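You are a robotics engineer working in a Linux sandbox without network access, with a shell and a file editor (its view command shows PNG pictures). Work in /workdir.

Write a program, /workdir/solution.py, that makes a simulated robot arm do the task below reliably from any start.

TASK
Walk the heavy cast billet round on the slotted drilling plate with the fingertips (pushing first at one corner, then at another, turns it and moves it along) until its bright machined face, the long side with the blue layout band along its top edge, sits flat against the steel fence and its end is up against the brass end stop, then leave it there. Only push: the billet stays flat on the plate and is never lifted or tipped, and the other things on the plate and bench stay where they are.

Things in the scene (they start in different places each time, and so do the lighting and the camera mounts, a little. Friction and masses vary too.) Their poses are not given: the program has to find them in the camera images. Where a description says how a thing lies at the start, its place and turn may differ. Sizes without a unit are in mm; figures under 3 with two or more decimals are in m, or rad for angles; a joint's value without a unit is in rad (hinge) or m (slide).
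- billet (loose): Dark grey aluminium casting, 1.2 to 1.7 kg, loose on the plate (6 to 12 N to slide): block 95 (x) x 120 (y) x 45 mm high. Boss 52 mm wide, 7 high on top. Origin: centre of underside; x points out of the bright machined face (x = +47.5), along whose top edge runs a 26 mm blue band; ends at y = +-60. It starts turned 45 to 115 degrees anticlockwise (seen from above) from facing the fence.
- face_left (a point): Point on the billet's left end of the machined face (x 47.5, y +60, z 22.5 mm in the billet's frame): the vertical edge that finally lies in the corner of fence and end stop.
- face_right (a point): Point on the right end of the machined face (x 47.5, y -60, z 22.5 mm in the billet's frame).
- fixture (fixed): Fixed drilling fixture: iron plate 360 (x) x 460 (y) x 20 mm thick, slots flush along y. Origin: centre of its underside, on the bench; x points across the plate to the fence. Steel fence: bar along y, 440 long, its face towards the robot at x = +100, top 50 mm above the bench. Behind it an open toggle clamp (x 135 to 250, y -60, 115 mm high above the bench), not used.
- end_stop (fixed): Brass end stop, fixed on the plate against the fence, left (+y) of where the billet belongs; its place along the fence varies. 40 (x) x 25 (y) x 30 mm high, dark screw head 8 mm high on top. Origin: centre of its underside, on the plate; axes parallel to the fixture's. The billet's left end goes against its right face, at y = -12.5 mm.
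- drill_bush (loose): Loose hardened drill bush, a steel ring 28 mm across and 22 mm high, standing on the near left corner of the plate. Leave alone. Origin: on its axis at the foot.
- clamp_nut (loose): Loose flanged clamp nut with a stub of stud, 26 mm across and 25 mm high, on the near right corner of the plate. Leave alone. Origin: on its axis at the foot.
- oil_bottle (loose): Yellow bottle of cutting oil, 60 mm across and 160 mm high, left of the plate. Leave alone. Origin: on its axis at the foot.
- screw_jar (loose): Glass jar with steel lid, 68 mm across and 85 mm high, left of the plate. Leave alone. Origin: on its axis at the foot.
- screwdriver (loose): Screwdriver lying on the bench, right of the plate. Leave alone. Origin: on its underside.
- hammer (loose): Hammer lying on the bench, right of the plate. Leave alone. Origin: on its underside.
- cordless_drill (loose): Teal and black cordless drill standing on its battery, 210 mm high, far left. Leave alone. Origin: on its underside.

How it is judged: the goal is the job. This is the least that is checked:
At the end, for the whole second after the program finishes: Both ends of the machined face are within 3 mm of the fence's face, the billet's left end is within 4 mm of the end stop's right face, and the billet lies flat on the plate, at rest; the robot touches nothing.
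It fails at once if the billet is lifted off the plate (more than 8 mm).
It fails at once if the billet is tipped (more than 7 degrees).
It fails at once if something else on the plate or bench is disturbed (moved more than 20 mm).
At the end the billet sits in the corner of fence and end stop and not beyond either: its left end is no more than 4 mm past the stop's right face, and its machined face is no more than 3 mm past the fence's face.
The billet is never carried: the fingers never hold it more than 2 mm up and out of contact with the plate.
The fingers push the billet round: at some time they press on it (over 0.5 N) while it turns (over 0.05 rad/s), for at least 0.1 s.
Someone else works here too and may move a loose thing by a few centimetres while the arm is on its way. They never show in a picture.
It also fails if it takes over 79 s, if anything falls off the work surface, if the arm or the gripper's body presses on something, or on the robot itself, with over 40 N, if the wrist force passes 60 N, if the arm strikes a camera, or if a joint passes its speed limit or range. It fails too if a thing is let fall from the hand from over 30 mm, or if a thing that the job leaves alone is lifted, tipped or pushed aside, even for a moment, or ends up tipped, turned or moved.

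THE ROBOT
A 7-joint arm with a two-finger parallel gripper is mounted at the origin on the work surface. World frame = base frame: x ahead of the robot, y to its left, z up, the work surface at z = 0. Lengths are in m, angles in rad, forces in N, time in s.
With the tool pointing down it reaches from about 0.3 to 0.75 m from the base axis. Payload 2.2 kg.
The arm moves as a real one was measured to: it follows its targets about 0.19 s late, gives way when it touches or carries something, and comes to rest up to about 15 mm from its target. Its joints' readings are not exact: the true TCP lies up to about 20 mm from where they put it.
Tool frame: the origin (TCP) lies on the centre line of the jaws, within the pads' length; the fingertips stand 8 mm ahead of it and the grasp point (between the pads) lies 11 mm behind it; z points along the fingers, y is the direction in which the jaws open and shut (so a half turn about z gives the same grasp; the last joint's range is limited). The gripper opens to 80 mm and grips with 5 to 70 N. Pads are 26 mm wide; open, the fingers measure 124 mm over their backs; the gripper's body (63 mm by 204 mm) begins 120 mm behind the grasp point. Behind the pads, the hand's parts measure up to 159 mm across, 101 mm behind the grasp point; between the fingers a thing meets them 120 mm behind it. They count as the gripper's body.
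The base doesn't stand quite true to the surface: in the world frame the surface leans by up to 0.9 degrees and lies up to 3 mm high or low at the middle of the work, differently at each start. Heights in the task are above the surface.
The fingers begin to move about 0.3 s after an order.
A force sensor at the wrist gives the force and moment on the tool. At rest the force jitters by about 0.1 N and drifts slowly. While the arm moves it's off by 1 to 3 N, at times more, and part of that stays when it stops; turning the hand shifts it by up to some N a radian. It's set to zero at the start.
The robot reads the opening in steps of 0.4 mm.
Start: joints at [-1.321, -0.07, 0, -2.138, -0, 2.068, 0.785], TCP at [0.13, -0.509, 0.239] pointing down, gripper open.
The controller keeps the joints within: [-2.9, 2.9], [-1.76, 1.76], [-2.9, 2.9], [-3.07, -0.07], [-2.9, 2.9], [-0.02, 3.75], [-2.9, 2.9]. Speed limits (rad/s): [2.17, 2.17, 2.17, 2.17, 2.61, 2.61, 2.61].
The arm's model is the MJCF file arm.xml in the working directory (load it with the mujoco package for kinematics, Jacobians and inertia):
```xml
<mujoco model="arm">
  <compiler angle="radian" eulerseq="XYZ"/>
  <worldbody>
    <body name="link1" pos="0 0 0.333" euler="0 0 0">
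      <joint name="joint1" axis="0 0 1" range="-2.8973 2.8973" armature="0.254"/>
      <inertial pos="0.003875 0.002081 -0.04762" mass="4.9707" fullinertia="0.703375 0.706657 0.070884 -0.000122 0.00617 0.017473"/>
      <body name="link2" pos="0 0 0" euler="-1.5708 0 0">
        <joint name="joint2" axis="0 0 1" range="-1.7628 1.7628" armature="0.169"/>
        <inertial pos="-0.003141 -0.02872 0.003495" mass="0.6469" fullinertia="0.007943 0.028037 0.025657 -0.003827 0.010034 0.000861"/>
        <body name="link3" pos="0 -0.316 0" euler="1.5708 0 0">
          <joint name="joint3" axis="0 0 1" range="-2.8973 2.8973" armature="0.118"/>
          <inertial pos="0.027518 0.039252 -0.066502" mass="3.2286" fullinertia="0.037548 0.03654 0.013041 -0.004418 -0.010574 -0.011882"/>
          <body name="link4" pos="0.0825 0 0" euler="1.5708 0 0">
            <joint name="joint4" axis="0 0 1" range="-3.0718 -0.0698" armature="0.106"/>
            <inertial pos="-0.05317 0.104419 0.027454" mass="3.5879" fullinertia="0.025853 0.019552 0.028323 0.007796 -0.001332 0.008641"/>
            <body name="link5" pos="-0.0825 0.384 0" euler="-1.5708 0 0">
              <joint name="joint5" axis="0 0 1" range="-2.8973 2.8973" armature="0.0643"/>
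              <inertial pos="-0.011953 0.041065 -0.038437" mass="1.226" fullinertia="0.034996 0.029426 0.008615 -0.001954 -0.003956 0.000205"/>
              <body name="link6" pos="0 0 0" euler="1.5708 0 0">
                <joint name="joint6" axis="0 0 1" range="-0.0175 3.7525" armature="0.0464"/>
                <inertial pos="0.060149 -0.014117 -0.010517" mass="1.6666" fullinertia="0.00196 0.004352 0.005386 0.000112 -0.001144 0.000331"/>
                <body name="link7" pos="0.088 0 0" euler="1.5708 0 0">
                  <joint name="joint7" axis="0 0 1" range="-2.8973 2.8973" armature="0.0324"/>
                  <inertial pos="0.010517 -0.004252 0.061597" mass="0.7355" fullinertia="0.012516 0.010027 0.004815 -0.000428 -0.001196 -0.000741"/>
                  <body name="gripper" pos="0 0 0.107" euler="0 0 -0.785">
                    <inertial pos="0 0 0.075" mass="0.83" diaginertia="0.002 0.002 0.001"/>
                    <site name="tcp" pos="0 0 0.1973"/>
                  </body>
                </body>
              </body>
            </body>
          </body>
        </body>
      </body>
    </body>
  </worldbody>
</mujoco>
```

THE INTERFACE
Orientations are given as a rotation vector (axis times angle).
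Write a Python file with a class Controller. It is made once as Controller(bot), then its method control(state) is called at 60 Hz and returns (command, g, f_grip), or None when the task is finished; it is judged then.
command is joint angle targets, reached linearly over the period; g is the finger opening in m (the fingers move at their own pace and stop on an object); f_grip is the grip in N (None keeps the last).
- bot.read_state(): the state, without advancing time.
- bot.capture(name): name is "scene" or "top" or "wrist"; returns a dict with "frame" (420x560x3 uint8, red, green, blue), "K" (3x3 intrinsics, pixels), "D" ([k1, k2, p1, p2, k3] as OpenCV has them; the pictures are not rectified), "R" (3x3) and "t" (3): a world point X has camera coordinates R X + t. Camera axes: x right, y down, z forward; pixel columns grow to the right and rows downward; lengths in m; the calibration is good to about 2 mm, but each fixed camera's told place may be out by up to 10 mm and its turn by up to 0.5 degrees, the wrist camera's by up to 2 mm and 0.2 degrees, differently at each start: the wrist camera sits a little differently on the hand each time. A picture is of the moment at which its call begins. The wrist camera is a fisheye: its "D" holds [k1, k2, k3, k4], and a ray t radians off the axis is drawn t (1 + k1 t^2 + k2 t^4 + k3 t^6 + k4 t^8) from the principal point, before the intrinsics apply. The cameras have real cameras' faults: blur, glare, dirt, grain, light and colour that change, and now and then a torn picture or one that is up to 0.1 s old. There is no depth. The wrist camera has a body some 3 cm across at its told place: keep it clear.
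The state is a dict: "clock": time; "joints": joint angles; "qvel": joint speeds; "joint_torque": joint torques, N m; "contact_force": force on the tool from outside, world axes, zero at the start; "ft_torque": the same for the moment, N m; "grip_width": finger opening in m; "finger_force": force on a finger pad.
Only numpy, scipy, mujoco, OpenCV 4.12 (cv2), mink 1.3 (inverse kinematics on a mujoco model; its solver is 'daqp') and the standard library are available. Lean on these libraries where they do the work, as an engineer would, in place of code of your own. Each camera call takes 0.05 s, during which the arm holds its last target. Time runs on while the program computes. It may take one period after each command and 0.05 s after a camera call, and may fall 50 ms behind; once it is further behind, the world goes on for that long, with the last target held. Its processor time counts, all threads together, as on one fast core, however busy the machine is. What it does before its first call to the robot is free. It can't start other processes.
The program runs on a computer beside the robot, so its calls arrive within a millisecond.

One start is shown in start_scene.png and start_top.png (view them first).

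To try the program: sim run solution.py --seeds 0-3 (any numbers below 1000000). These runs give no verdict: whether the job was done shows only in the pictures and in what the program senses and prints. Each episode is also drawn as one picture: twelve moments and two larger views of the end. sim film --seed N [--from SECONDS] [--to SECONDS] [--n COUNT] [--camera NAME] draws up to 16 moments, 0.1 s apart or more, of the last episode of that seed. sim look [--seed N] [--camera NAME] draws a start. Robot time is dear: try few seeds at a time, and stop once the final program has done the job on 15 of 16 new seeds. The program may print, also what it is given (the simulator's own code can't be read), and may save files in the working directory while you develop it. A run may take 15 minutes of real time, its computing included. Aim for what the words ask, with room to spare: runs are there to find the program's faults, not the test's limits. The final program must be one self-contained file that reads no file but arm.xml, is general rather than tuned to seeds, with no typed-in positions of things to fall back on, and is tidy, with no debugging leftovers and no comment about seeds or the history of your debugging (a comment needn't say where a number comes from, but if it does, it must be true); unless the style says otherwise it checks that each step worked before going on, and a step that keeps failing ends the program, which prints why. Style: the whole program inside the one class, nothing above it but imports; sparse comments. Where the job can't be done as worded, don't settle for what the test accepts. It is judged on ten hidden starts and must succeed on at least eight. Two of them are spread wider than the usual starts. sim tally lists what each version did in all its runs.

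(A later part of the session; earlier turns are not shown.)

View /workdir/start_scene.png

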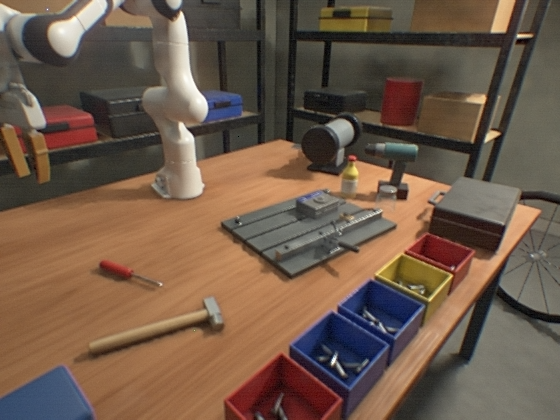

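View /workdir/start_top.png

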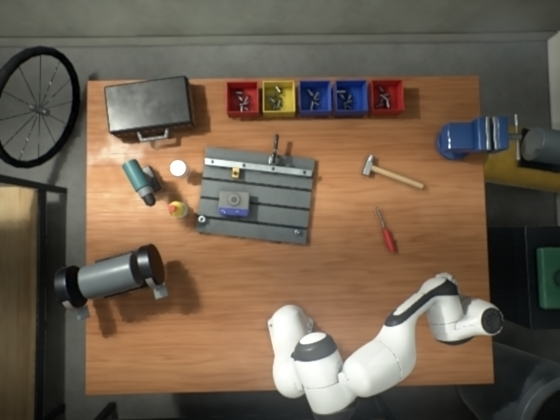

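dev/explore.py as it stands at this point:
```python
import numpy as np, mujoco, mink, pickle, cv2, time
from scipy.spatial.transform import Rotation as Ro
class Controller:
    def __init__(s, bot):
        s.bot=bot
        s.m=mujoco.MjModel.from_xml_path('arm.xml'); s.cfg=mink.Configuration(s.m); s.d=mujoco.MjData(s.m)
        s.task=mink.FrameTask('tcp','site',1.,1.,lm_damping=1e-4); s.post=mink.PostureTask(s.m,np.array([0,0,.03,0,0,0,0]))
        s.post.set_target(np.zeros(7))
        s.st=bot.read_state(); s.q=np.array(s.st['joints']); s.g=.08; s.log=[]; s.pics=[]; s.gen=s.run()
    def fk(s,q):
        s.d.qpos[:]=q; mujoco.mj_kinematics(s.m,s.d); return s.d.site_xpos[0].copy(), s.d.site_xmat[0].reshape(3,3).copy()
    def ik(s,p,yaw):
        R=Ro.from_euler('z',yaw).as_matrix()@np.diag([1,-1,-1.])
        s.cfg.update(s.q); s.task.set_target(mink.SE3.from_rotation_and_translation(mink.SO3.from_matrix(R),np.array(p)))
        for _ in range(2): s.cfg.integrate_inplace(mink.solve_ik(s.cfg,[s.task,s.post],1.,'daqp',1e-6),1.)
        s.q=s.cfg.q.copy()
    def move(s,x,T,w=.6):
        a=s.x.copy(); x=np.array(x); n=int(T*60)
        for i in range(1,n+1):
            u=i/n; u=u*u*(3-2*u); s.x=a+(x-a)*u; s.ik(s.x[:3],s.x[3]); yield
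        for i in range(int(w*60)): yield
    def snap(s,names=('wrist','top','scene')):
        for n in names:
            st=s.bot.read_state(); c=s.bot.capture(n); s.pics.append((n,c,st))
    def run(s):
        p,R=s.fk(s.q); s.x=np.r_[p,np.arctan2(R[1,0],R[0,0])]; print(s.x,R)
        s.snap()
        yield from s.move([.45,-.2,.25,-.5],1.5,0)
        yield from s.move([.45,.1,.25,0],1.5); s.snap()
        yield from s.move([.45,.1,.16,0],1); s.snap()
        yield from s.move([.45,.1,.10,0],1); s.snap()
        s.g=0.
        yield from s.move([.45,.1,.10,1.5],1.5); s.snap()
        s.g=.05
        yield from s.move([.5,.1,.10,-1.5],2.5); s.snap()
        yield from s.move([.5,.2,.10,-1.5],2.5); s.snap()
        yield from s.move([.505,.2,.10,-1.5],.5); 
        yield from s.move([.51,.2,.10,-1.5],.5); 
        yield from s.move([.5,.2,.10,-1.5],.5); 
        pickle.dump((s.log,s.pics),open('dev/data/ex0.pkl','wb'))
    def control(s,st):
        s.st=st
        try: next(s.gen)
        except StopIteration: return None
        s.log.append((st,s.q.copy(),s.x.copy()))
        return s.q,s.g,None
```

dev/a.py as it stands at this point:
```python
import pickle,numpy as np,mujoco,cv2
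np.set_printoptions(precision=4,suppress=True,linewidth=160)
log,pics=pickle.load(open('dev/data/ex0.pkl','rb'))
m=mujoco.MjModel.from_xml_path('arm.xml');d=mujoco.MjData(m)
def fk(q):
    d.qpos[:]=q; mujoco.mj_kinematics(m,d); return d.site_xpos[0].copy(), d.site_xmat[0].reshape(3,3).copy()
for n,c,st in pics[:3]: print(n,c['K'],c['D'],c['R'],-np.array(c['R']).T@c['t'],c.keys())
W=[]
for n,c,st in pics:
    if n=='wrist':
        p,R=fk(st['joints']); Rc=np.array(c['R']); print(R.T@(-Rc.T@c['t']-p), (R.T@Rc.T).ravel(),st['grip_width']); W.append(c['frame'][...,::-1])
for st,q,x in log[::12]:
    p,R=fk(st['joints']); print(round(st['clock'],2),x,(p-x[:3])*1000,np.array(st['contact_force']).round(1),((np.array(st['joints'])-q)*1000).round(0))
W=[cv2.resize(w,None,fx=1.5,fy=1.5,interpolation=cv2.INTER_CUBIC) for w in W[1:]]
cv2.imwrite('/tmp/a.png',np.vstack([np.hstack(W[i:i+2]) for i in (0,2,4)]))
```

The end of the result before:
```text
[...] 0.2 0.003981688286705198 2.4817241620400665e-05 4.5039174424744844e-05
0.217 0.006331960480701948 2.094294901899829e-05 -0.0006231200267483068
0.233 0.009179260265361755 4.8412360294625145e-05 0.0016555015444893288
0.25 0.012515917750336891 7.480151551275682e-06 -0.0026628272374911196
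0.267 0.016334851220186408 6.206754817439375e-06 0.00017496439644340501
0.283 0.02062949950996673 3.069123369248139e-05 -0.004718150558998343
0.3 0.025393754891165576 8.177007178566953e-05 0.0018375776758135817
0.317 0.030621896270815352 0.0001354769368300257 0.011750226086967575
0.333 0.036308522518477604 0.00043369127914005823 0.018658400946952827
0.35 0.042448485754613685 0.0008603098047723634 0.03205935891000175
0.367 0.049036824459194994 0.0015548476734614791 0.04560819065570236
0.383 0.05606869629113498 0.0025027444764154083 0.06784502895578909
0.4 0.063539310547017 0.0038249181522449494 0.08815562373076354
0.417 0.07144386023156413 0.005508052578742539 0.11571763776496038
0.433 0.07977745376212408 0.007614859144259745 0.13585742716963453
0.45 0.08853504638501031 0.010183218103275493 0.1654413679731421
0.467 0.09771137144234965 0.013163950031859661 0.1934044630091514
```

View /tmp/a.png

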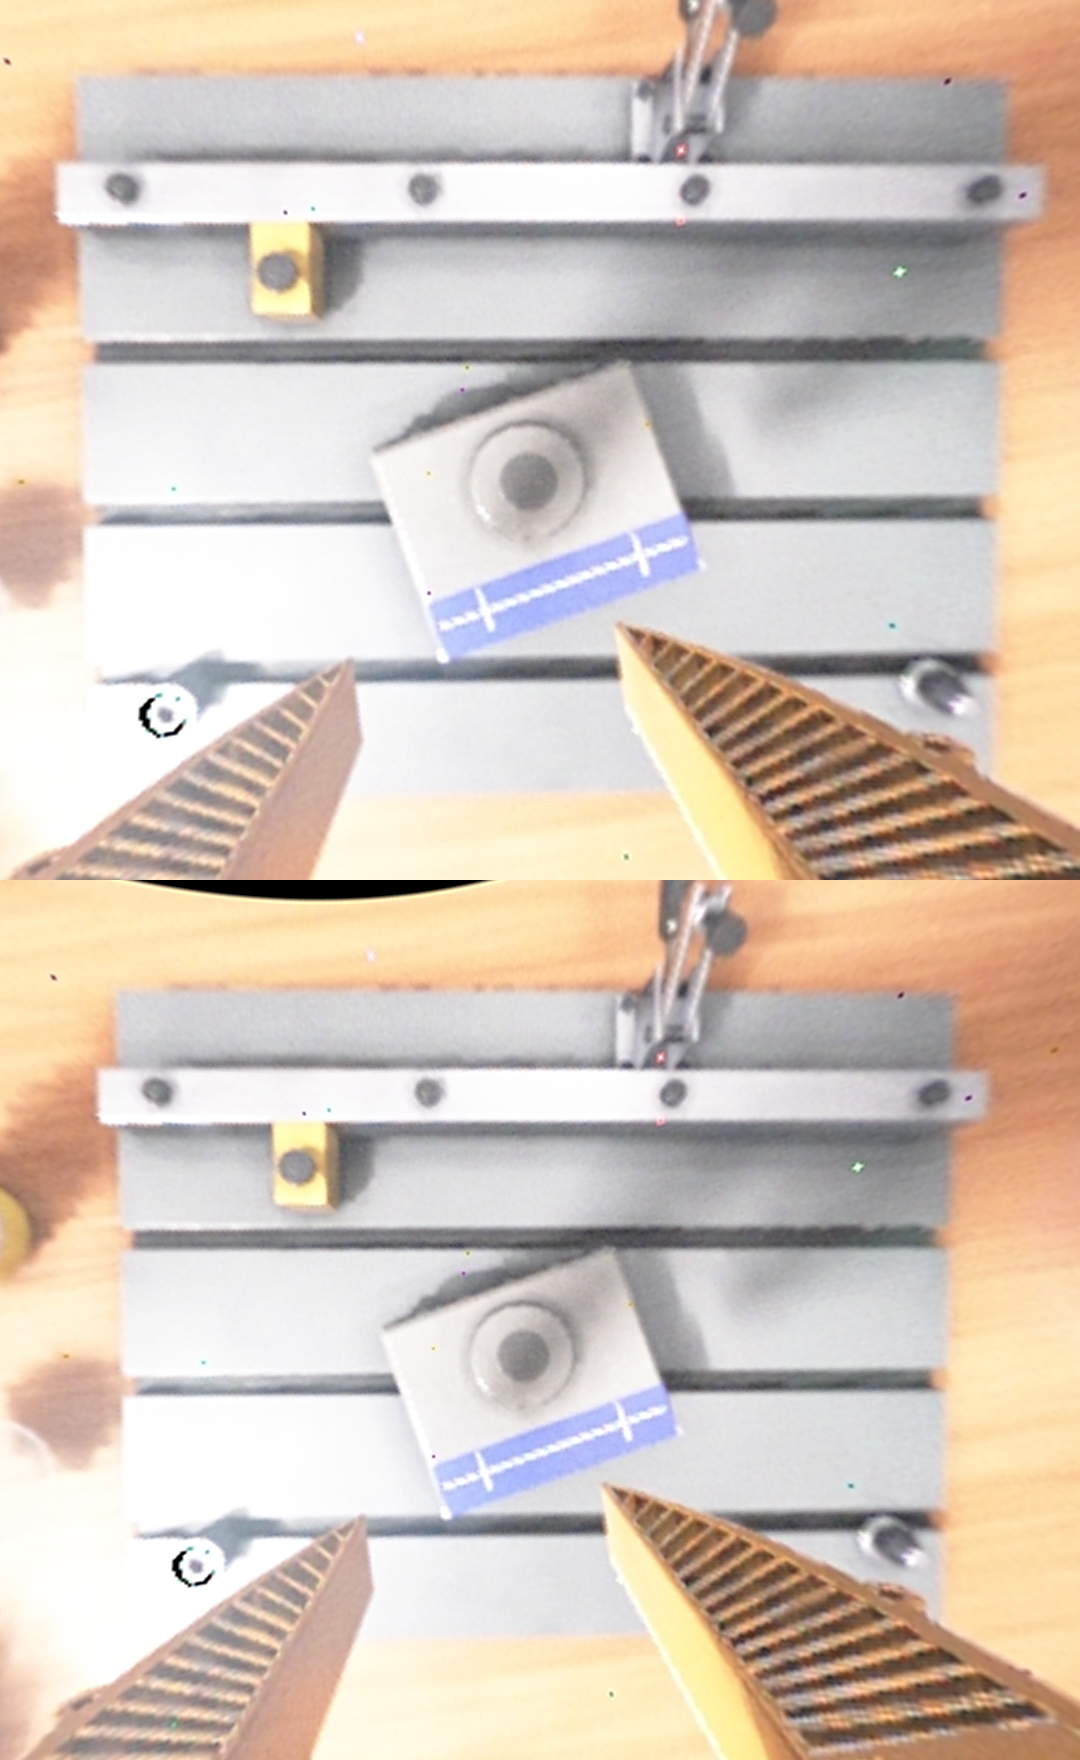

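```bash
cd /workdir; python - <<'E'
s=open('dev/explore.py').read()
a=s.index("        s.snap()\n"); b=s.index("    def control")
s=s[:a]+'''        s.snap(('top',))
        yield from s.move([.45,-.2,.25,-.5],1.4,0)
        yield from s.move([.42,.03,.2,0],1.2,.5); s.snap(('wrist',))
        yield from s.move([.5,-.03,.13,1.5],1.3,.5); s.snap(('wrist',))
        yield from s.move([.52,.05,.13,3.],1.3,.5); s.snap(('wrist',))
        pickle.dump(s.pics,open('dev/data/sv_%d.pkl'%time.time_ns(),'wb'))
'''+s[b:]
open('dev/survey.py','w').write(s)
E
time sim run dev/survey.py --seeds 1-11 | grep -v '^  '; ls dev/data; python - <<'E'
import glob,pickle,cv2,numpy as np
ims=[[c['frame'][...,::-1] for n,c,s in pickle.load(open(f,'rb'))[1:]] for f in sorted(glob.glob('dev/data/sv_*'))]
ims=[i[0] for i in ims]+[ims[-1][1]]
cv2.imwrite('/tmp/a.png',np.vstack([np.hstack(ims[i:i+3]) for i in range(0,12,3)]))
E
```

View /tmp/a.png

```text
seed 1: ran (8.2 s)
seed 2: ran (8.2 s)
seed 3: ran (8.2 s)
seed 4: ran (8.2 s)
seed 5: ran (8.2 s)
seed 6: ran (8.2 s)
seed 7: ran (8.2 s)
seed 8: ran (8.2 s)
seed 9: ran (8.2 s)
seed 10: ran (8.2 s)
seed 11: ran (8.2 s)
seed 1 drawn, picture: /workdir/pics/film_12_1.png
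seed 2 drawn, picture: /workdir/pics/film_12_2.png
seed 3 drawn, picture: /workdir/pics/film_12_3.png
seed 4 drawn, picture: /workdir/pics/film_12_4.png
seed 5 drawn, picture: /workdir/pics/film_12_5.png
seed 6 drawn, picture: /workdir/pics/film_12_6.png
seed 7 drawn, picture: /workdir/pics/film_12_7.png
seed 8 drawn, picture: /workdir/pics/film_12_8.png
seed 9 drawn, picture: /workdir/pics/film_12_9.png
seed 10 drawn, picture: /workdir/pics/film_12_10.png
seed 11 drawn, picture: /workdir/pics/film_12_11.png
11 run
ex0.pkl
sv_1799217527543792927.pkl
sv_1799217527556066717.pkl
sv_1799217527869347060.pkl
sv_1799217528755781485.pkl
sv_1799217543509661506.pkl
sv_1799217545161641092.pkl
sv_1799217547212237780.pkl
sv_1799217547769880003.pkl
sv_1799217562333381583.pkl
sv_1799217563186831131.pkl
sv_1799217564717329092.pkl

real	1m14.984s
user	0m0.080s
sys	0m0.016s
```

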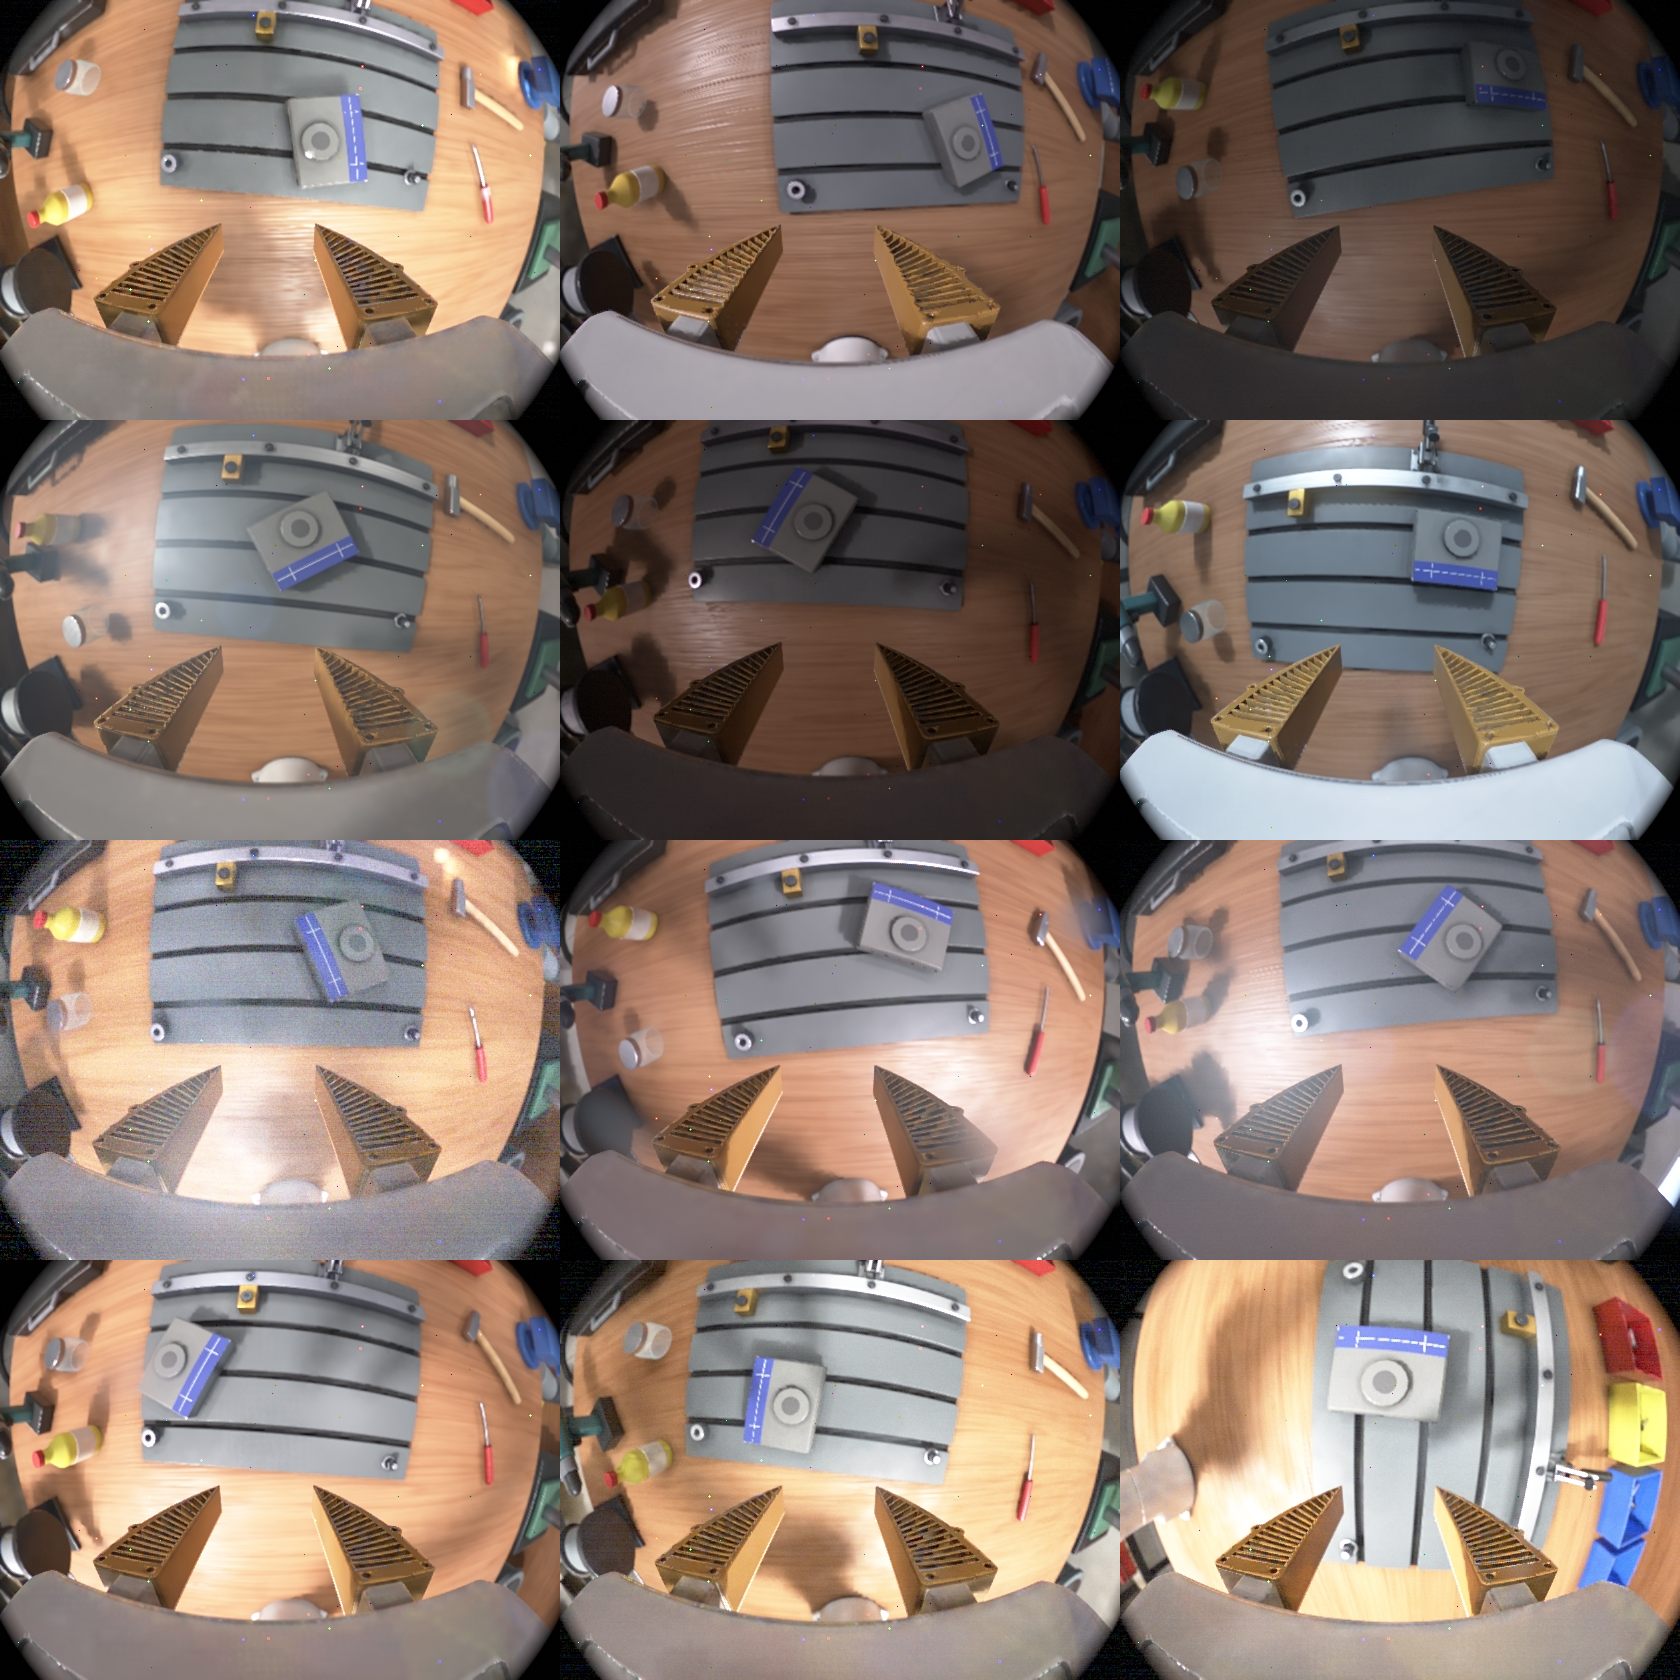

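```bash
cd /workdir; cat > dev/p_head.py <<'E'
from collections import deque
from types import SimpleNamespace

import cv2
import mink
import mujoco
import numpy as np
from scipy.ndimage import gaussian_filter1d
from scipy.spatial.transform import Rotation


class Controller:
    """Walks the billet into the corner of fence and end stop with two-fingertip pushes.

    Poses are in the plate frame (the fixture's, raised to the plate's top) unless named
    otherwise. The wrist camera keeps that frame tied to the joint readings.
    """

    PLATE = (0.18, 0.23)            # half sizes
    PLATE_THICKNESS = 0.02
    SLOTS, SLOT_WIDTH = (-0.115, -0.035, 0.045), 0.012
    FENCE_X, FENCE_WIDTH, FENCE_HEIGHT = 0.1, 0.025, 0.03
    STOP = (0.04, 0.025, 0.03)
    BILLET = (0.0475, 0.06)         # half sizes
    BILLET_HEIGHT = 0.045
    BAND_WIDTH = 0.026
    BOSS_X, BOSS_RADIUS, BOSS_TOP = -0.012, 0.026, 0.052
    TIP_AHEAD, PAD_HALF = 0.008, 0.013

E
cat > dev/p_vision.py <<'E'
    # Geometry

    @staticmethod
    def frame(x, y, yaw, z=0.0):
        c, s = np.cos(yaw), np.sin(yaw)
        return np.array([[c, -s, 0, x], [s, c, 0, y], [0, 0, 1, z], [0, 0, 0, 1.0]])

    @staticmethod
    def planar(T):
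        return np.array([T[0, 3], T[1, 3], np.arctan2(T[1, 0], T[0, 0])])

    @staticmethod
    def carry(T, points):
        return np.asarray(points) @ T[:3, :3].T + T[:3, 3]

    @staticmethod
    def wrap(angle):
        return (angle + np.pi) % (2 * np.pi) - np.pi

    @staticmethod
    def line(a, b, z, normal, count):
        """Rows of (point, normal) along a level edge."""
        return np.c_[np.linspace(a, b, count), np.tile([z, *normal, 0], (count, 1))]

    @staticmethod
    def circle(x, y, z, radius, count):
        angle = np.linspace(0, 2 * np.pi, count, endpoint=False)
        normal = np.c_[np.cos(angle), np.sin(angle), np.zeros(count)]
        return np.c_[[x, y, z] + radius * normal, normal]

    def tool_pose(self, joints):
        self.kinematics.update(np.asarray(joints))
        return self.kinematics.get_transform_frame_to_world("tcp", "site").as_matrix()

    # Pictures

    def take_view(self, name):
        """A picture as two channels, log brightness and blueness, with its geometry."""
        state = self.bot.read_state()
        shot = self.bot.capture(name)
        rgb = cv2.medianBlur(np.ascontiguousarray(shot["frame"]), 3).astype(np.float32)
        grey = cv2.transform(rgb, np.full((1, 3), 1 / 3)) + 10
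        blue = cv2.transform(rgb, np.array([[-0.5, -0.5, 1.0]])) / grey
        camera = np.eye(4)
        camera[:3, :3], camera[:3, 3] = shot["R"], shot["t"]
        return SimpleNamespace(
            image=cv2.merge([np.log(grey), blue]), camera=camera, fisheye=name == "wrist",
            K=np.array(shot["K"], float), D=np.array(shot["D"], float),
            tool=self.tool_pose(state["joints"]), opening=state["grip_width"])

    def project(self, view, T, points):
        local = self.carry(view.camera @ T, points)
        rays = local[:, :2] / np.maximum(local[:, 2:], 1e-3)
        return cv2.fisheye.distortPoints(rays[None], view.K, view.D)[0]

    def rectify(self, view, T, z, low, high, step, image=None):
        """The level plane z of frame T from above: columns along x, rows along y."""
        pose = (view.camera @ T)[:3]
        homography = pose @ [[step, 0, low[0]], [0, step, low[1]], [0, 0, z], [0, 0, 1]]
        size = tuple(int(round((b - a) / step)) + 1 for a, b in zip(low, high))
        lens = cv2.fisheye if view.fisheye else cv2
        maps = lens.initUndistortRectifyMap(view.K, view.D, np.linalg.inv(homography), np.eye(3),
                                            size, cv2.CV_32FC1)
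        if image is not None:
            return cv2.remap(image, *maps, cv2.INTER_NEAREST)
        return cv2.remap(view.image, *maps, cv2.INTER_LINEAR, borderMode=cv2.BORDER_REPLICATE)

    def open_pixels(self, view, plate, billet=None):
        """Mask of the pixels that neither the hand nor, if given, the billet covers."""
        mask = np.zeros(view.image.shape[:2], np.uint8)
        cv2.circle(mask, tuple(view.K[:2, 2].astype(int)), int(1.1 * view.K[0, 0]), 1, -1)
        mask[:3] = 0
        mask[int(view.K[1, 2] + 0.55 * view.K[1, 1]):] = 0
        solids = []
        for side in (-1, 1):
            outline = [(x, side * (view.opening / 2 + y), z) for x in (-0.017, 0.017)
                       for y, z in ((-0.003, 0.012), (0.005, 0.012), (0.028, -0.05),
                                    (0.04, -0.11), (-0.003, -0.11))]
            solids.append(self.project(view, view.tool, outline))
        if billet is not None:
            a, b = np.add(self.BILLET, 0.004)
            outline = [(i * a, j * b, z) for i in (-1, 0, 1) for j in (-1, 0, 1)
                       for z in (0, self.BILLET_HEIGHT)]
            solids.append(self.project(view, plate @ self.frame(*billet), outline))
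        for pixels in solids:
            cv2.fillConvexPoly(mask, cv2.convexHull(pixels.astype(np.int32)), 0)
        return mask

    def slopes(self, view, T, edges, reach, mask):
        """Image slopes at each millimetre across the edges, and which edges are in sight."""
        points, normals = edges[:, :3], edges[:, 3:]
        along = np.cross([0, 0, 1], normals)
        at, across, sideways = np.split(self.project(
            view, T, np.r_[points, points + 1e-3 * normals, points + 1e-3 * along]), 3)
        offsets = np.arange(-reach, reach + 1)[:, None]
        grid = (at[:, None] + offsets * (across - at)[:, None]).astype(np.float32)
        shift = (sideways - at)[:, None].astype(np.float32)
        profile = sum(cv2.remap(view.image, grid + k * shift, None, cv2.INTER_LINEAR)
                      for k in (-3, -1, 1, 3)) / 4
        seen = cv2.remap(mask, grid, None, cv2.INTER_NEAREST).all(axis=1)
        return gaussian_filter1d(profile, 1.2, axis=1, order=1, mode="nearest"), seen

    @staticmethod
    def peaks(response):
        """Offset in metres and height of the strongest response in each row."""
        rows, last = np.arange(len(response)), response.shape[1] - 1
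        best = response.argmax(axis=1)
        inner = np.clip(best, 1, last - 1)
        a, b, c = (response[rows, inner + k] for k in (-1, 0, 1))
        fraction = np.clip(0.5 * (a - c) / np.minimum(a - 2 * b + c, -1e-9), -0.5, 0.5)
        return (inner + fraction - last / 2) * 1e-3, np.where(best == inner, b, 0)

    def fit_edges(self, view, T, edges, offsets, weights, freedom):
        """Robustly move frame T so that its edges appear where they were found."""
        points, normals = edges[:, :3], edges[:, 3:].copy()
        rays = points - np.linalg.inv(view.camera @ T)[:3, 3]
        normals[:, 2] = -np.sum(normals * rays, axis=1) / rays[:, 2]
        jacobian = np.c_[normals, np.cross(points, normals)] * freedom
        move, misfit = np.zeros(6), np.zeros(len(edges))
        for scale in (8e-3, 8e-3, 4e-3, 2e-3, 1e-3, 1e-3):
            weighted = jacobian.T * weights / (1 + (misfit / scale) ** 2)
            move = np.linalg.solve(weighted @ jacobian + 1e-6 * np.eye(6), weighted @ offsets)
            misfit = offsets - jacobian @ move
        move *= freedom
        change = np.eye(4)
        change[:3, :3], change[:3, 3] = Rotation.from_rotvec(move[3:]).as_matrix(), move[:3]
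        return T @ change, (weights > 0.2) & (abs(misfit) < 2e-3)

    def search_plate(self, view, T, reach, angles):
        """Coarse plate pose round frame T: a grey rectangle with dark slots and a bright fence."""
        step, half = 0.004, 0.3
        extent = np.add(reach, half)
        flat = self.rectify(view, T, 0, -extent, extent, step)
        relief = flat[..., 0] - cv2.GaussianBlur(flat[..., 0], None, 4)
        relief = np.tanh(relief / (2 * relief.std()))
        colour = np.minimum(flat[..., 1], np.percentile(flat[..., 1], 90))
        axis = np.linspace(-half, half, round(2 * half / step) + 1)
        u, v = np.meshgrid(axis, axis)
        best = (-np.inf, None)
        for angle in angles:
            x, y = u * np.cos(angle) + v * np.sin(angle), v * np.cos(angle) - u * np.sin(angle)
            outside = np.maximum(abs(x) - self.PLATE[0], abs(y) - self.PLATE[1])
            slots = sum(np.exp(-((x - slot) / 0.007) ** 2) for slot in self.SLOTS)
            fence = abs(x - self.FENCE_X - self.FENCE_WIDTH / 2) < self.FENCE_WIDTH / 2
            stripes = (0.3 * fence - slots) * (outside < 0)
            rim = -np.sign(outside) * (abs(outside) < 0.024)
            score = 0
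            for channel, pattern in ((relief, stripes), (colour, rim)):
                pattern = (pattern - (pattern != 0) * pattern.sum() / np.count_nonzero(pattern))
                score = score + cv2.matchTemplate(channel, pattern.astype(np.float32),
                                                  cv2.TM_CCOEFF_NORMED)
            _, top, _, cell = cv2.minMaxLoc(score)
            if top > best[0]:
                best = (top, T @ self.frame(*(np.array(cell) * step - reach), angle))
        self.dbg = best[0]
        return best[1] if best[0] > 0.25 else None

    def fit_plate(self, view, plate, billet, reaches):
        """The plate's full pose from its slots, its rim and the fence's top."""
        a, b = self.PLATE
        slots = np.vstack([self.line((x, 0.02 - b), (x, b - 0.02), 0, (1, 0), 30)
                           for x in self.SLOTS])
        middle = self.FENCE_X + self.FENCE_WIDTH / 2
        fence = self.line((middle, 0.03 - b), (middle, b - 0.03), self.FENCE_HEIGHT, (1, 0), 30)
        rim = np.vstack(
            [self.line((s * a, 0.02 - b), (s * a, b - 0.02), 0, (s, 0), 20) for s in (-1, 1)]
            + [self.line((0.01 - a, s * b), (0.08, s * b), 0, (0, s), 30) for s in (-1, 1)])
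        rim = rim[abs(rim[:, :1] - self.SLOTS).min(axis=1) > self.SLOT_WIDTH]
        edges = np.r_[slots, fence, rim]
        mask = self.open_pixels(view, plate, billet)
        slot, bar = round(self.SLOT_WIDTH * 1e3), round(self.FENCE_WIDTH * 1e3)
        for reach in reaches:
            found = []
            slope, seen = self.slopes(view, plate, slots, reach + slot // 2, mask)
            slope = slope[..., 0]
            found.append((*self.peaks(slope[:, slot:] - slope[:, :-slot]), seen))
            slope, seen = self.slopes(view, plate, fence, reach + bar // 2, mask)
            slope = abs(slope[..., 0])
            found.append((*self.peaks(np.sqrt(slope[:, bar:] * slope[:, :-bar])), seen))
            slope, seen = self.slopes(view, plate, rim, reach, mask)
            eye = np.linalg.inv(view.camera @ plate)[:3, 3]
            seen &= np.sum((rim[:, :3] - eye) * rim[:, 3:], axis=1) > 0
            found.append((*self.peaks(-slope[..., 1]), seen))
            offsets = np.concatenate([offset for offset, _, _ in found])
            weights = np.concatenate([seen * np.clip(height / floor - 0.3, 0, 1) for
                                      (_, height, seen), floor in zip(found, (0.08, 0.03, 0.03))])
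            plate, good = self.fit_edges(view, plate, edges, offsets, weights,
                                         np.array([0.02, 0.02, 0.02, 0.03, 0.03, 0.05]) * 50)
        lengthwise = edges[:, 4] != 0
        self.dbg = (edges, offsets, weights, good)
        if good[~lengthwise].sum() < 30 or good[lengthwise].sum() < 6 \
                or good.sum() < 0.6 * np.sum(weights > 0.2):
            return None
        return plate

    def fit_billet(self, view, plate):
        """The billet's pose from the blue band; its outline and boss tell which way it faces."""
        step, low = 0.002, np.array([-self.PLATE[0] - 0.03, -self.PLATE[1] - 0.03])
        flat = self.rectify(view, plate, self.BILLET_HEIGHT, low, (self.FENCE_X + 0.01, -low[1]), step)
        blue = cv2.GaussianBlur(flat[..., 1], None, 2)
        inner = blue[25:-10, 25:-25]
        base, peak = np.median(inner), np.percentile(inner, 99.5)
        count, labels, stats, _ = cv2.connectedComponentsWithStats(
            (blue > base + 0.45 * (peak - base)).astype(np.uint8))
        if count < 2 or peak - base < 0.08:
            return None
        cells = np.argwhere(labels == 1 + stats[1:, cv2.CC_STAT_AREA].argmax())[:, ::-1]
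        centre, size, angle = cv2.minAreaRect(cells.astype(np.float32))
        angle = np.radians(angle) + (np.pi / 2 if size[0] > size[1] else 0)
        (a, b), w, z = self.BILLET, self.BAND_WIDTH / 2, self.BILLET_HEIGHT
        band = self.frame(*(low + np.array(centre) * step), angle)
        edges = np.vstack(
            [self.line((s * w, 0.006 - b), (s * w, b - 0.006), z, (s, 0), 16) for s in (-1, 1)]
            + [self.line((0.005 - w, s * b), (w - 0.005, s * b), z, (0, s), 6) for s in (-1, 1)])
        mask = self.open_pixels(view, plate)
        for reach in (10, 5, 4):
            slope, seen = self.slopes(view, plate @ band, edges, reach, mask)
            offsets, height = self.peaks(-slope[..., 1])
            weights = seen * np.clip(height / (0.12 * (peak - base)) - 0.2, 0, 1)
            pose, good = self.fit_edges(view, plate @ band, edges, offsets, weights,
                                        np.array([1.0, 1, 0, 0, 0, 1]))
            band = np.linalg.solve(plate, pose)
        self.dbg = [good, offsets]
        if min(good[:16].sum(), good[16:32].sum()) < 7 or good[32:].sum() < 3:
            return None
        body = np.vstack(
            [self.line((-a, 0.01 - b), (-a, b - 0.01), z, (1, 0), 10),
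             self.circle(self.BOSS_X, 0, self.BOSS_TOP, self.BOSS_RADIUS, 20),
             self.circle(self.BOSS_X, 0, self.BOSS_TOP, 0.011, 12)]
            + [self.line((0.005 - a, s * b), (a - 0.035, s * b), z, (0, 1), 6) for s in (-1, 1)])
        poses = [band @ self.frame(0, 0, turn) @ self.frame(w - a, 0, 0) for turn in (0, np.pi)]
        scores = []
        for pose in poses:
            slope, seen = self.slopes(view, plate @ pose, body, 4, mask)
            scores.append(np.median(seen * abs(slope[:, 2:-2, 0]).max(axis=1)))
        self.dbg.append(scores)
        if max(scores) < 1.4 * min(scores):
            return None
        return self.planar(poses[np.argmax(scores)])

E
cat > dev/vt.py <<'E'
import glob,pickle,cv2,numpy as np,mujoco,mink,time
np.set_printoptions(precision=4,suppress=True,linewidth=160)
exec(open('dev/p_head.py').read()+open('dev/p_vision.py').read())
class Bot:
    def read_state(s): return s.st
    def capture(s,n): return s.c
def mk():
    C=Controller.__new__(Controller); C.bot=Bot(); C.kinematics=mink.Configuration(mujoco.MjModel.from_xml_path('arm.xml')); return C
def view(C,p):
    C.bot.c,C.bot.st=p[1],p[2]; v=C.take_view(p[0]); v.rgb=p[1]['frame']; return v
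def sets():
    for f in sorted(glob.glob('dev/data/sv_*')): yield pickle.load(open(f,'rb'))
    p=pickle.load(open('dev/data/ex0.pkl','rb'))[1]; yield [p[1]]+[x for x in p[3:] if x[0]=='wrist']
if __name__=='__main__':
  out=[];ims=[]
  for pics in sets():
    C=mk(); t=time.time(); v=view(C,pics[0]); T=C.search_plate(v,C.frame(.525,0,0,.02),np.array([.24,.4]),np.radians(np.arange(-36,37,3)))
    print('top',C.planar(T),C.dbg,time.time()-t); b=None
    for i,p in enumerate(pics[1:]):
        t=time.time(); v=view(C,p)
        if i==0:
            T=C.search_plate(v,T,np.array([.048,.048]),np.radians(np.arange(-4,5,2))); print('  coarse',C.planar(T),C.dbg)
        T2=C.fit_plate(v,T,b,(16,8,4)); e,o,w,g=C.dbg
        if T2 is None: print('  FAIL plate',g.sum(),(w>.2).sum()); continue
        T=T2; t1=time.time(); b2=C.fit_billet(v,T); t2=time.time()
        print('  ',T[:3,3]*1e3,np.degrees(Rotation.from_matrix(T[:3,:3]).as_rotvec()).round(2),g.sum(),(w>.2).sum(),'|',None if b2 is None else (b2*[1e3,1e3,57.3]).round(1),C.dbg[0].sum(),np.array(C.dbg[2:]),'%.3f %.3f'%(t1-t,t2-t1))
        if b2 is not None: b=b2
        out.append((v,T,b2,e,o,w,g,C.dbg))
  pickle.dump(out,open('/tmp/out.pkl','wb'))
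  R={}
  for v,T,b,e,o,w,g,d in out:
    for k in np.nonzero(g)[0]: R.setdefault((round(e[k,0]*1e3) if e[k,3] else 'y%d'%e[k,4]),[]).append(o[k]*1e3)
  for k in R: print(k,len(R[k]),np.mean(R[k]),np.std(R[k]))
  O=np.array([np.where(d[0],d[1],np.nan) for *_,d in out])*1e3
  print([np.nanmean(O[:,a:b]) for a,b in((0,16),(16,32),(32,38),(38,44))])
E
OMP_NUM_THREADS=1 python dev/vt.py
```

```text
top [ 0.569  -0.036  -0.1571] 0.6873626708984375 0.1936037540435791
  coarse [ 0.5979 -0.0325 -0.0873] 0.47866111993789673
   [595.7662 -34.4331  31.6697] [ 0.08 -1.47 -6.07] 158 159 | [-87.3 -22.2 -76. ] 44 [[0.0016 0.059 ]] 0.106 0.009
   [591.0537 -37.7003  28.9651] [-0.2  -1.51 -6.05] 124 125 | None 25 [] 0.010 0.006
   [592.9233 -38.8526  29.9558] [ 0.07 -1.65 -5.95] 91 92 | None 21 [] 0.011 0.006
top [ 0.565 -0.12   0.   ] 0.6912479400634766 0.19156408309936523
  coarse [ 0.585  -0.112   0.0349] 0.5194818377494812
   [ 582.8076 -110.3222   29.9979] [ 0.17 -2.6   2.48] 169 172 | [-68.6 -63.9 -66.8] 44 [[0.0036 0.0538]] 0.104 0.009
   [ 578.4829 -114.1957   28.1802] [-0.15 -2.61  2.5 ] 100 100 | None 3 [] 0.012 0.007
   [ 580.374  -114.5787   29.3828] [ 0.06 -2.74  2.57] 87 87 | [-66.3 -62.6 -66.9] 32 [[0.0022 0.0536]] 0.013 0.009
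top [0.573  0.012  0.1571] 0.7791321277618408 0.19503140449523926
  coarse [ 0.6005 -0.008   0.1571] 0.5514983534812927
   [597.7237  -6.469   30.2411] [-0.19 -1.    8.89] 155 156 | [  -8.  -133.8  174.3] 44 [[0.0436 0.0057]] 0.105 0.009
   [592.8376 -12.4579  27.9895] [-0.45 -0.91  8.87] 146 148 | None 18 [] 0.011 0.007
   [597.0096 -13.8986  29.3002] [-0.26 -1.35  8.88] 101 102 | None 119.05396551724138 [[1.     1.     1.     1.     1.     1.     1.     1.     1.     1.     1.     1.     1.     1.     1.     1.     1.     1.     1.     1.     1.     1.
  1.     1.     1.     1.     1.     1.     1.     1.     0.     0.     0.     0.     0.     0.     0.     0.     0.     0.     0.     0.     0.     0.
  0.     1.     1.     1.     1.     1.     1.     1.     1.     0.     0.     1.     1.     1.     1.     1.     0.     0.     0.     0.     0.     0.
  0.     0.     0.     0.     0.     1.     1.     1.     1.     1.     1.     1.     1.     1.     1.     1.     0.     0.     0.     0.     0.     0.
  0.     0.     0.     0.     0.     0.     0.     0.     0.     0.     0.     0.     0.     0.     0.     0.     0.     0.     0.     0.     0.     0.
  0.     0.     0.     0.     0.     0.     0.     0.     0.     0.     1.     1.     1.     1.     1.     1.     1.     1.     1.     1.     1.     1.
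  1.     1.     1.     1.     1.     1.     1.     1.     0.     0.     0.     0.     0.     0.     0.     0.     0.     0.     0.     0.     0.     0.
  0.     0.     0.     0.     0.     0.     0.9707 0.8954 0.7791 0.8211 0.8388 1.     0.9423 0.9658 0.9029 0.941  0.     0.     0.     0.     0.     0.
  0.     0.     0.     0.     0.     1.     1.     1.     1.     1.     1.     1.     1.     1.     1.     1.     1.     1.     1.     1.     1.     1.
  1.     0.     0.     0.    ]
 [1.     1.     1.     1.     1.     1.     1.     1.     1.     1.     1.     1.     1.     1.     1.     1.     1.     1.     1.     1.     1.     1.
  1.     1.     1.     1.     1.     1.     1.     1.     0.     0.     0.     0.     0.     0.     0.     0.     0.     0.     0.     0.     0.     0.
  0.     1.     1.     1.     1.     1.     1.     1.     1.     0.     0.     1.     1.     1.     1.     1.     0.     0.     0.     0.     0.     0.
  0.     0.     0.     0.     0.     1.     1.     1.     1.     1.     1.     1.     1.     1.     1.     1.     0.     0.     0.     0.     0.     0.
  0.     0.     0.     0.     0.     0.     0.     0.     0.     0.     0.     0.     0.     0.     0.     0.     0.     0.     0.     0.     0.     0.
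  0.     0.     0.     0.     0.     0.     0.     0.     0.     0.     1.     1.     1.     1.     1.     1.     1.     1.     1.     1.     1.     1.
  1.     1.     1.     1.     1.     1.     1.     1.     0.     0.     0.     0.     0.     0.     0.     0.     0.     0.     0.     0.     0.     0.
  0.     0.     0.     0.     0.     0.     1.     1.     0.     1.     1.     1.     1.     1.     1.     1.     0.     0.     0.     0.     0.     0.
  0.     0.     0.     0.     0.     1.     1.     1.     1.     1.     1.     1.     1.     1.     1.     1.     1.     1.     1.     1.     1.     1.
  1.     0.     0.     0.    ]] 0.012 0.004
top [ 0.549  -0.012  -0.1047] 0.7824792861938477 0.19731688499450684
  coarse [ 0.5565 -0.0168 -0.1047] 0.5774465203285217
   [554.1271 -15.5282  28.9837] [ 0.49 -1.9  -6.03] 178 182 | [ -20.5   -0.7 -146.4] 44 [[0.008  0.0474]] 0.106 0.008
   [551.5921 -18.9957  26.7681] [ 0.18 -2.09 -6.01] 126 126 | [ -19.9   -2.  -146.4] 40 [[0.0029 0.0501]] 0.011 0.008
   [554.6129 -18.2438  26.4781] [ 0.66 -1.78 -6.01] 117 118 | None 26 [] 0.013 0.007
top [ 0.597   0.028  -0.0524] 0.6905179023742676 0.19113516807556152
  coarse [ 0.6212  0.0307 -0.0524] 0.5296468734741211
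   [619.0549  30.4038  30.1792] [ 0.9  -2.05 -2.62] 145 147 | [-56.7  30.8  61.7] 43 [[0.0694 0.0036]] 0.107 0.008
   [614.066   29.9274  27.569 ] [ 0.38 -1.73 -2.62] 139 139 | [-57.3  29.8  61.8] 44 [[0.0781 0.0038]] 0.011 0.008
   [613.7852  28.2822  28.275 ] [ 0.72 -2.03 -2.62] 83 83 | None 15 [] 0.015 0.007
top [ 0.497   0.048  -0.1047] 0.7876861095428467 0.18996524810791016
  coarse [ 0.5094  0.0507 -0.0698] 0.566551923751831
   [510.8383  49.3954  30.8544] [ 0.7  -2.02 -3.56] 172 173 | [  17.2 -108.9  178.7] 41 [[0.0103 0.0647]] 0.105 0.007
   [506.4039  44.5029  28.4952] [ 0.35 -2.1  -3.52] 128 128 | [  17.5 -108.6  179.3] 44 [[0.0317 0.    ]] 0.010 0.008
   [509.0042  43.5629  28.9985] [ 0.88 -2.24 -3.52] 135 135 | [ -51.1 -106.6   -1.1] 42 [[0.     0.0081]] 0.011 0.009
top [ 0.569  -0.012  -0.0524] 0.7624812722206116 0.19473052024841309
  coarse [ 0.5894 -0.0051 -0.0175] 0.5360787510871887
   [586.6479  -4.6945  33.3105] [ 0.06 -1.28 -1.08] 171 174 | [-33.9 -64.2 114.8] 43 [[0.0396 0.0073]] 0.108 0.009
   [582.8407  -7.7648  31.0262] [-0.34 -1.35 -1.05] 136 139 | [-63.2  -2.9 -65.1] 37 [[0.     0.0054]] 0.010 0.008
   [584.8247  -7.8509  31.9664] [-0.04 -1.42 -1.03] 90 92 | None 10 [] 0.013 0.007
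top [ 0.569  -0.012   0.1047] 0.7495571374893188 0.2030649185180664
  coarse [ 0.5841 -0.0024  0.1047] 0.5386312007904053
   [584.1749  -4.9156  30.6523] [-0.15 -1.34  5.84] 171 177 | [ -6.6 -70.1 -18.5] 44 [[0.0119 0.0579]] 0.103 0.007
   [579.8411  -8.5082  28.3028] [-0.39 -1.73  5.86] 137 138 | None 12 [] 0.011 0.006
   [582.8129  -8.5235  29.1856] [-0.32 -1.82  5.91] 102 102 | None 7 [] 0.013 0.007
top [ 0.613  -0.016   0.1047] 0.6842014789581299 0.19220423698425293
  coarse [ 0.6258 -0.0227  0.1047] 0.5015641450881958
   [622.2578 -20.5485  31.7203] [-0.59 -1.42  5.84] 137 139 | [-58.2 -27.   50.2] 44 [[0.053  0.0023]] 0.106 0.008
   [618.4585 -22.8536  28.8102] [-0.62 -1.23  5.85] 136 140 | [ -14.1   25.8 -129.8] 44 [[0.     0.0032]] 0.011 0.008
   [619.1501 -22.2792  29.6276] [-0.71 -1.62  5.82] 79 79 | None 23 [] 0.012 0.006
top [ 0.557   0.008  -0.1047] 0.8379169702529907 0.20572209358215332
  coarse [ 0.5773  0.0099 -0.0698] 0.5674026012420654
   [575.9573   8.8681  29.8626] [ 0.34 -1.13 -4.9 ] 174 175 | [ -27.5  141.8 -116.3] 44 [[0.0029 0.0372]] 0.106 0.008
   [570.9545   2.6659  27.7466] [-0.06 -1.05 -4.9 ] 137 139 | [ -27.4  142.  -116.3] 44 [[0.0034 0.0527]] 0.011 0.008
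   [575.3286   0.6826  28.7736] [ 0.35 -1.51 -4.83] 102 102 | None 14 [] 0.012 0.007
top [ 0.549   0.048  -0.1571] 0.6879363059997559 0.20319461822509766
  coarse [ 0.5773  0.0476 -0.1222] 0.5756317377090454
   [575.3817  44.9494  27.8593] [-0.15 -2.29 -7.08] 173 174 | [-78.1  40.2  85.3] 44 [[0.0598 0.0043]] 0.104 0.008
   [573.4605  40.6682  25.5984] [-0.44 -2.4  -7.06] 135 138 | [-78.6  40.5  85.2] 44 [[0.0571 0.0039]] 0.011 0.008
   [576.2181  42.2126  26.4084] [ 0.24 -2.54 -7.03] 99 100 | None 24 [] 0.011 0.007
top [ 0.501   0.06   -0.1571] 0.7700999975204468 0.20101308822631836
  coarse [ 0.5122  0.0542 -0.1222] 0.6014121174812317
   [511.1641  57.7082  31.81  ] [ 0.72 -1.73 -7.22] 163 163 | [ -26.8    9.3 -160.6] 37 [[0.0012 0.053 ]] 0.107 0.008
   [509.8904  58.4179  31.4421] [ 0.74 -1.58 -7.14] 145 146 | [ -27.2    9.5 -160.6] 37 [[0.0003 0.0643]] 0.021 0.007
   [508.9429  58.9192  31.0868] [ 0.75 -1.56 -7.12] 129 131 | [ -27.8   10.8 -160.7] 28 [[0.0005 0.0582]] 0.011 0.008
   [508.6856  57.4685  30.7928] [ 0.59 -1.52 -7.07] 102 103 | None 16 [] 0.011 0.009
   [509.4399  55.8299  30.0773] [ 0.52 -2.04 -7.09] 109 110 | None 26 [] 0.019 0.009
   [511.8281  59.0409  29.6352] [ 0.85 -1.94 -7.08] 106 107 | [ -26.7    8.  -160.6] 42 [[0.0015 0.0452]] 0.015 0.009
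-115 921 -0.08245202104142833 0.295614294962423
-35 640 0.021086389906474778 0.23709890026693062
45 713 0.22117862469998112 0.30179035234365476
112 656 -0.2755463879102203 0.43437046083870245
-180 641 -0.08982031330618465 0.39013088988905464
180 355 0.04178650960060571 0.5557783890120914
y-1 528 0.051299278003915046 0.4650611074560046
y1 633 0.06791785929909662 0.42576626219286523
Traceback (most recent call last):
  File "/workdir/dev/vt.py", line 34, in <module>
    O=np.array([np.where(d[0],d[1],np.nan) for *_,d in out])*1e3
                ~~~~~~~~^^^^^^^^^^^^^^^^^^
ValueError: operands could not be broadcast together with shapes (202,6) (202,) ()
```

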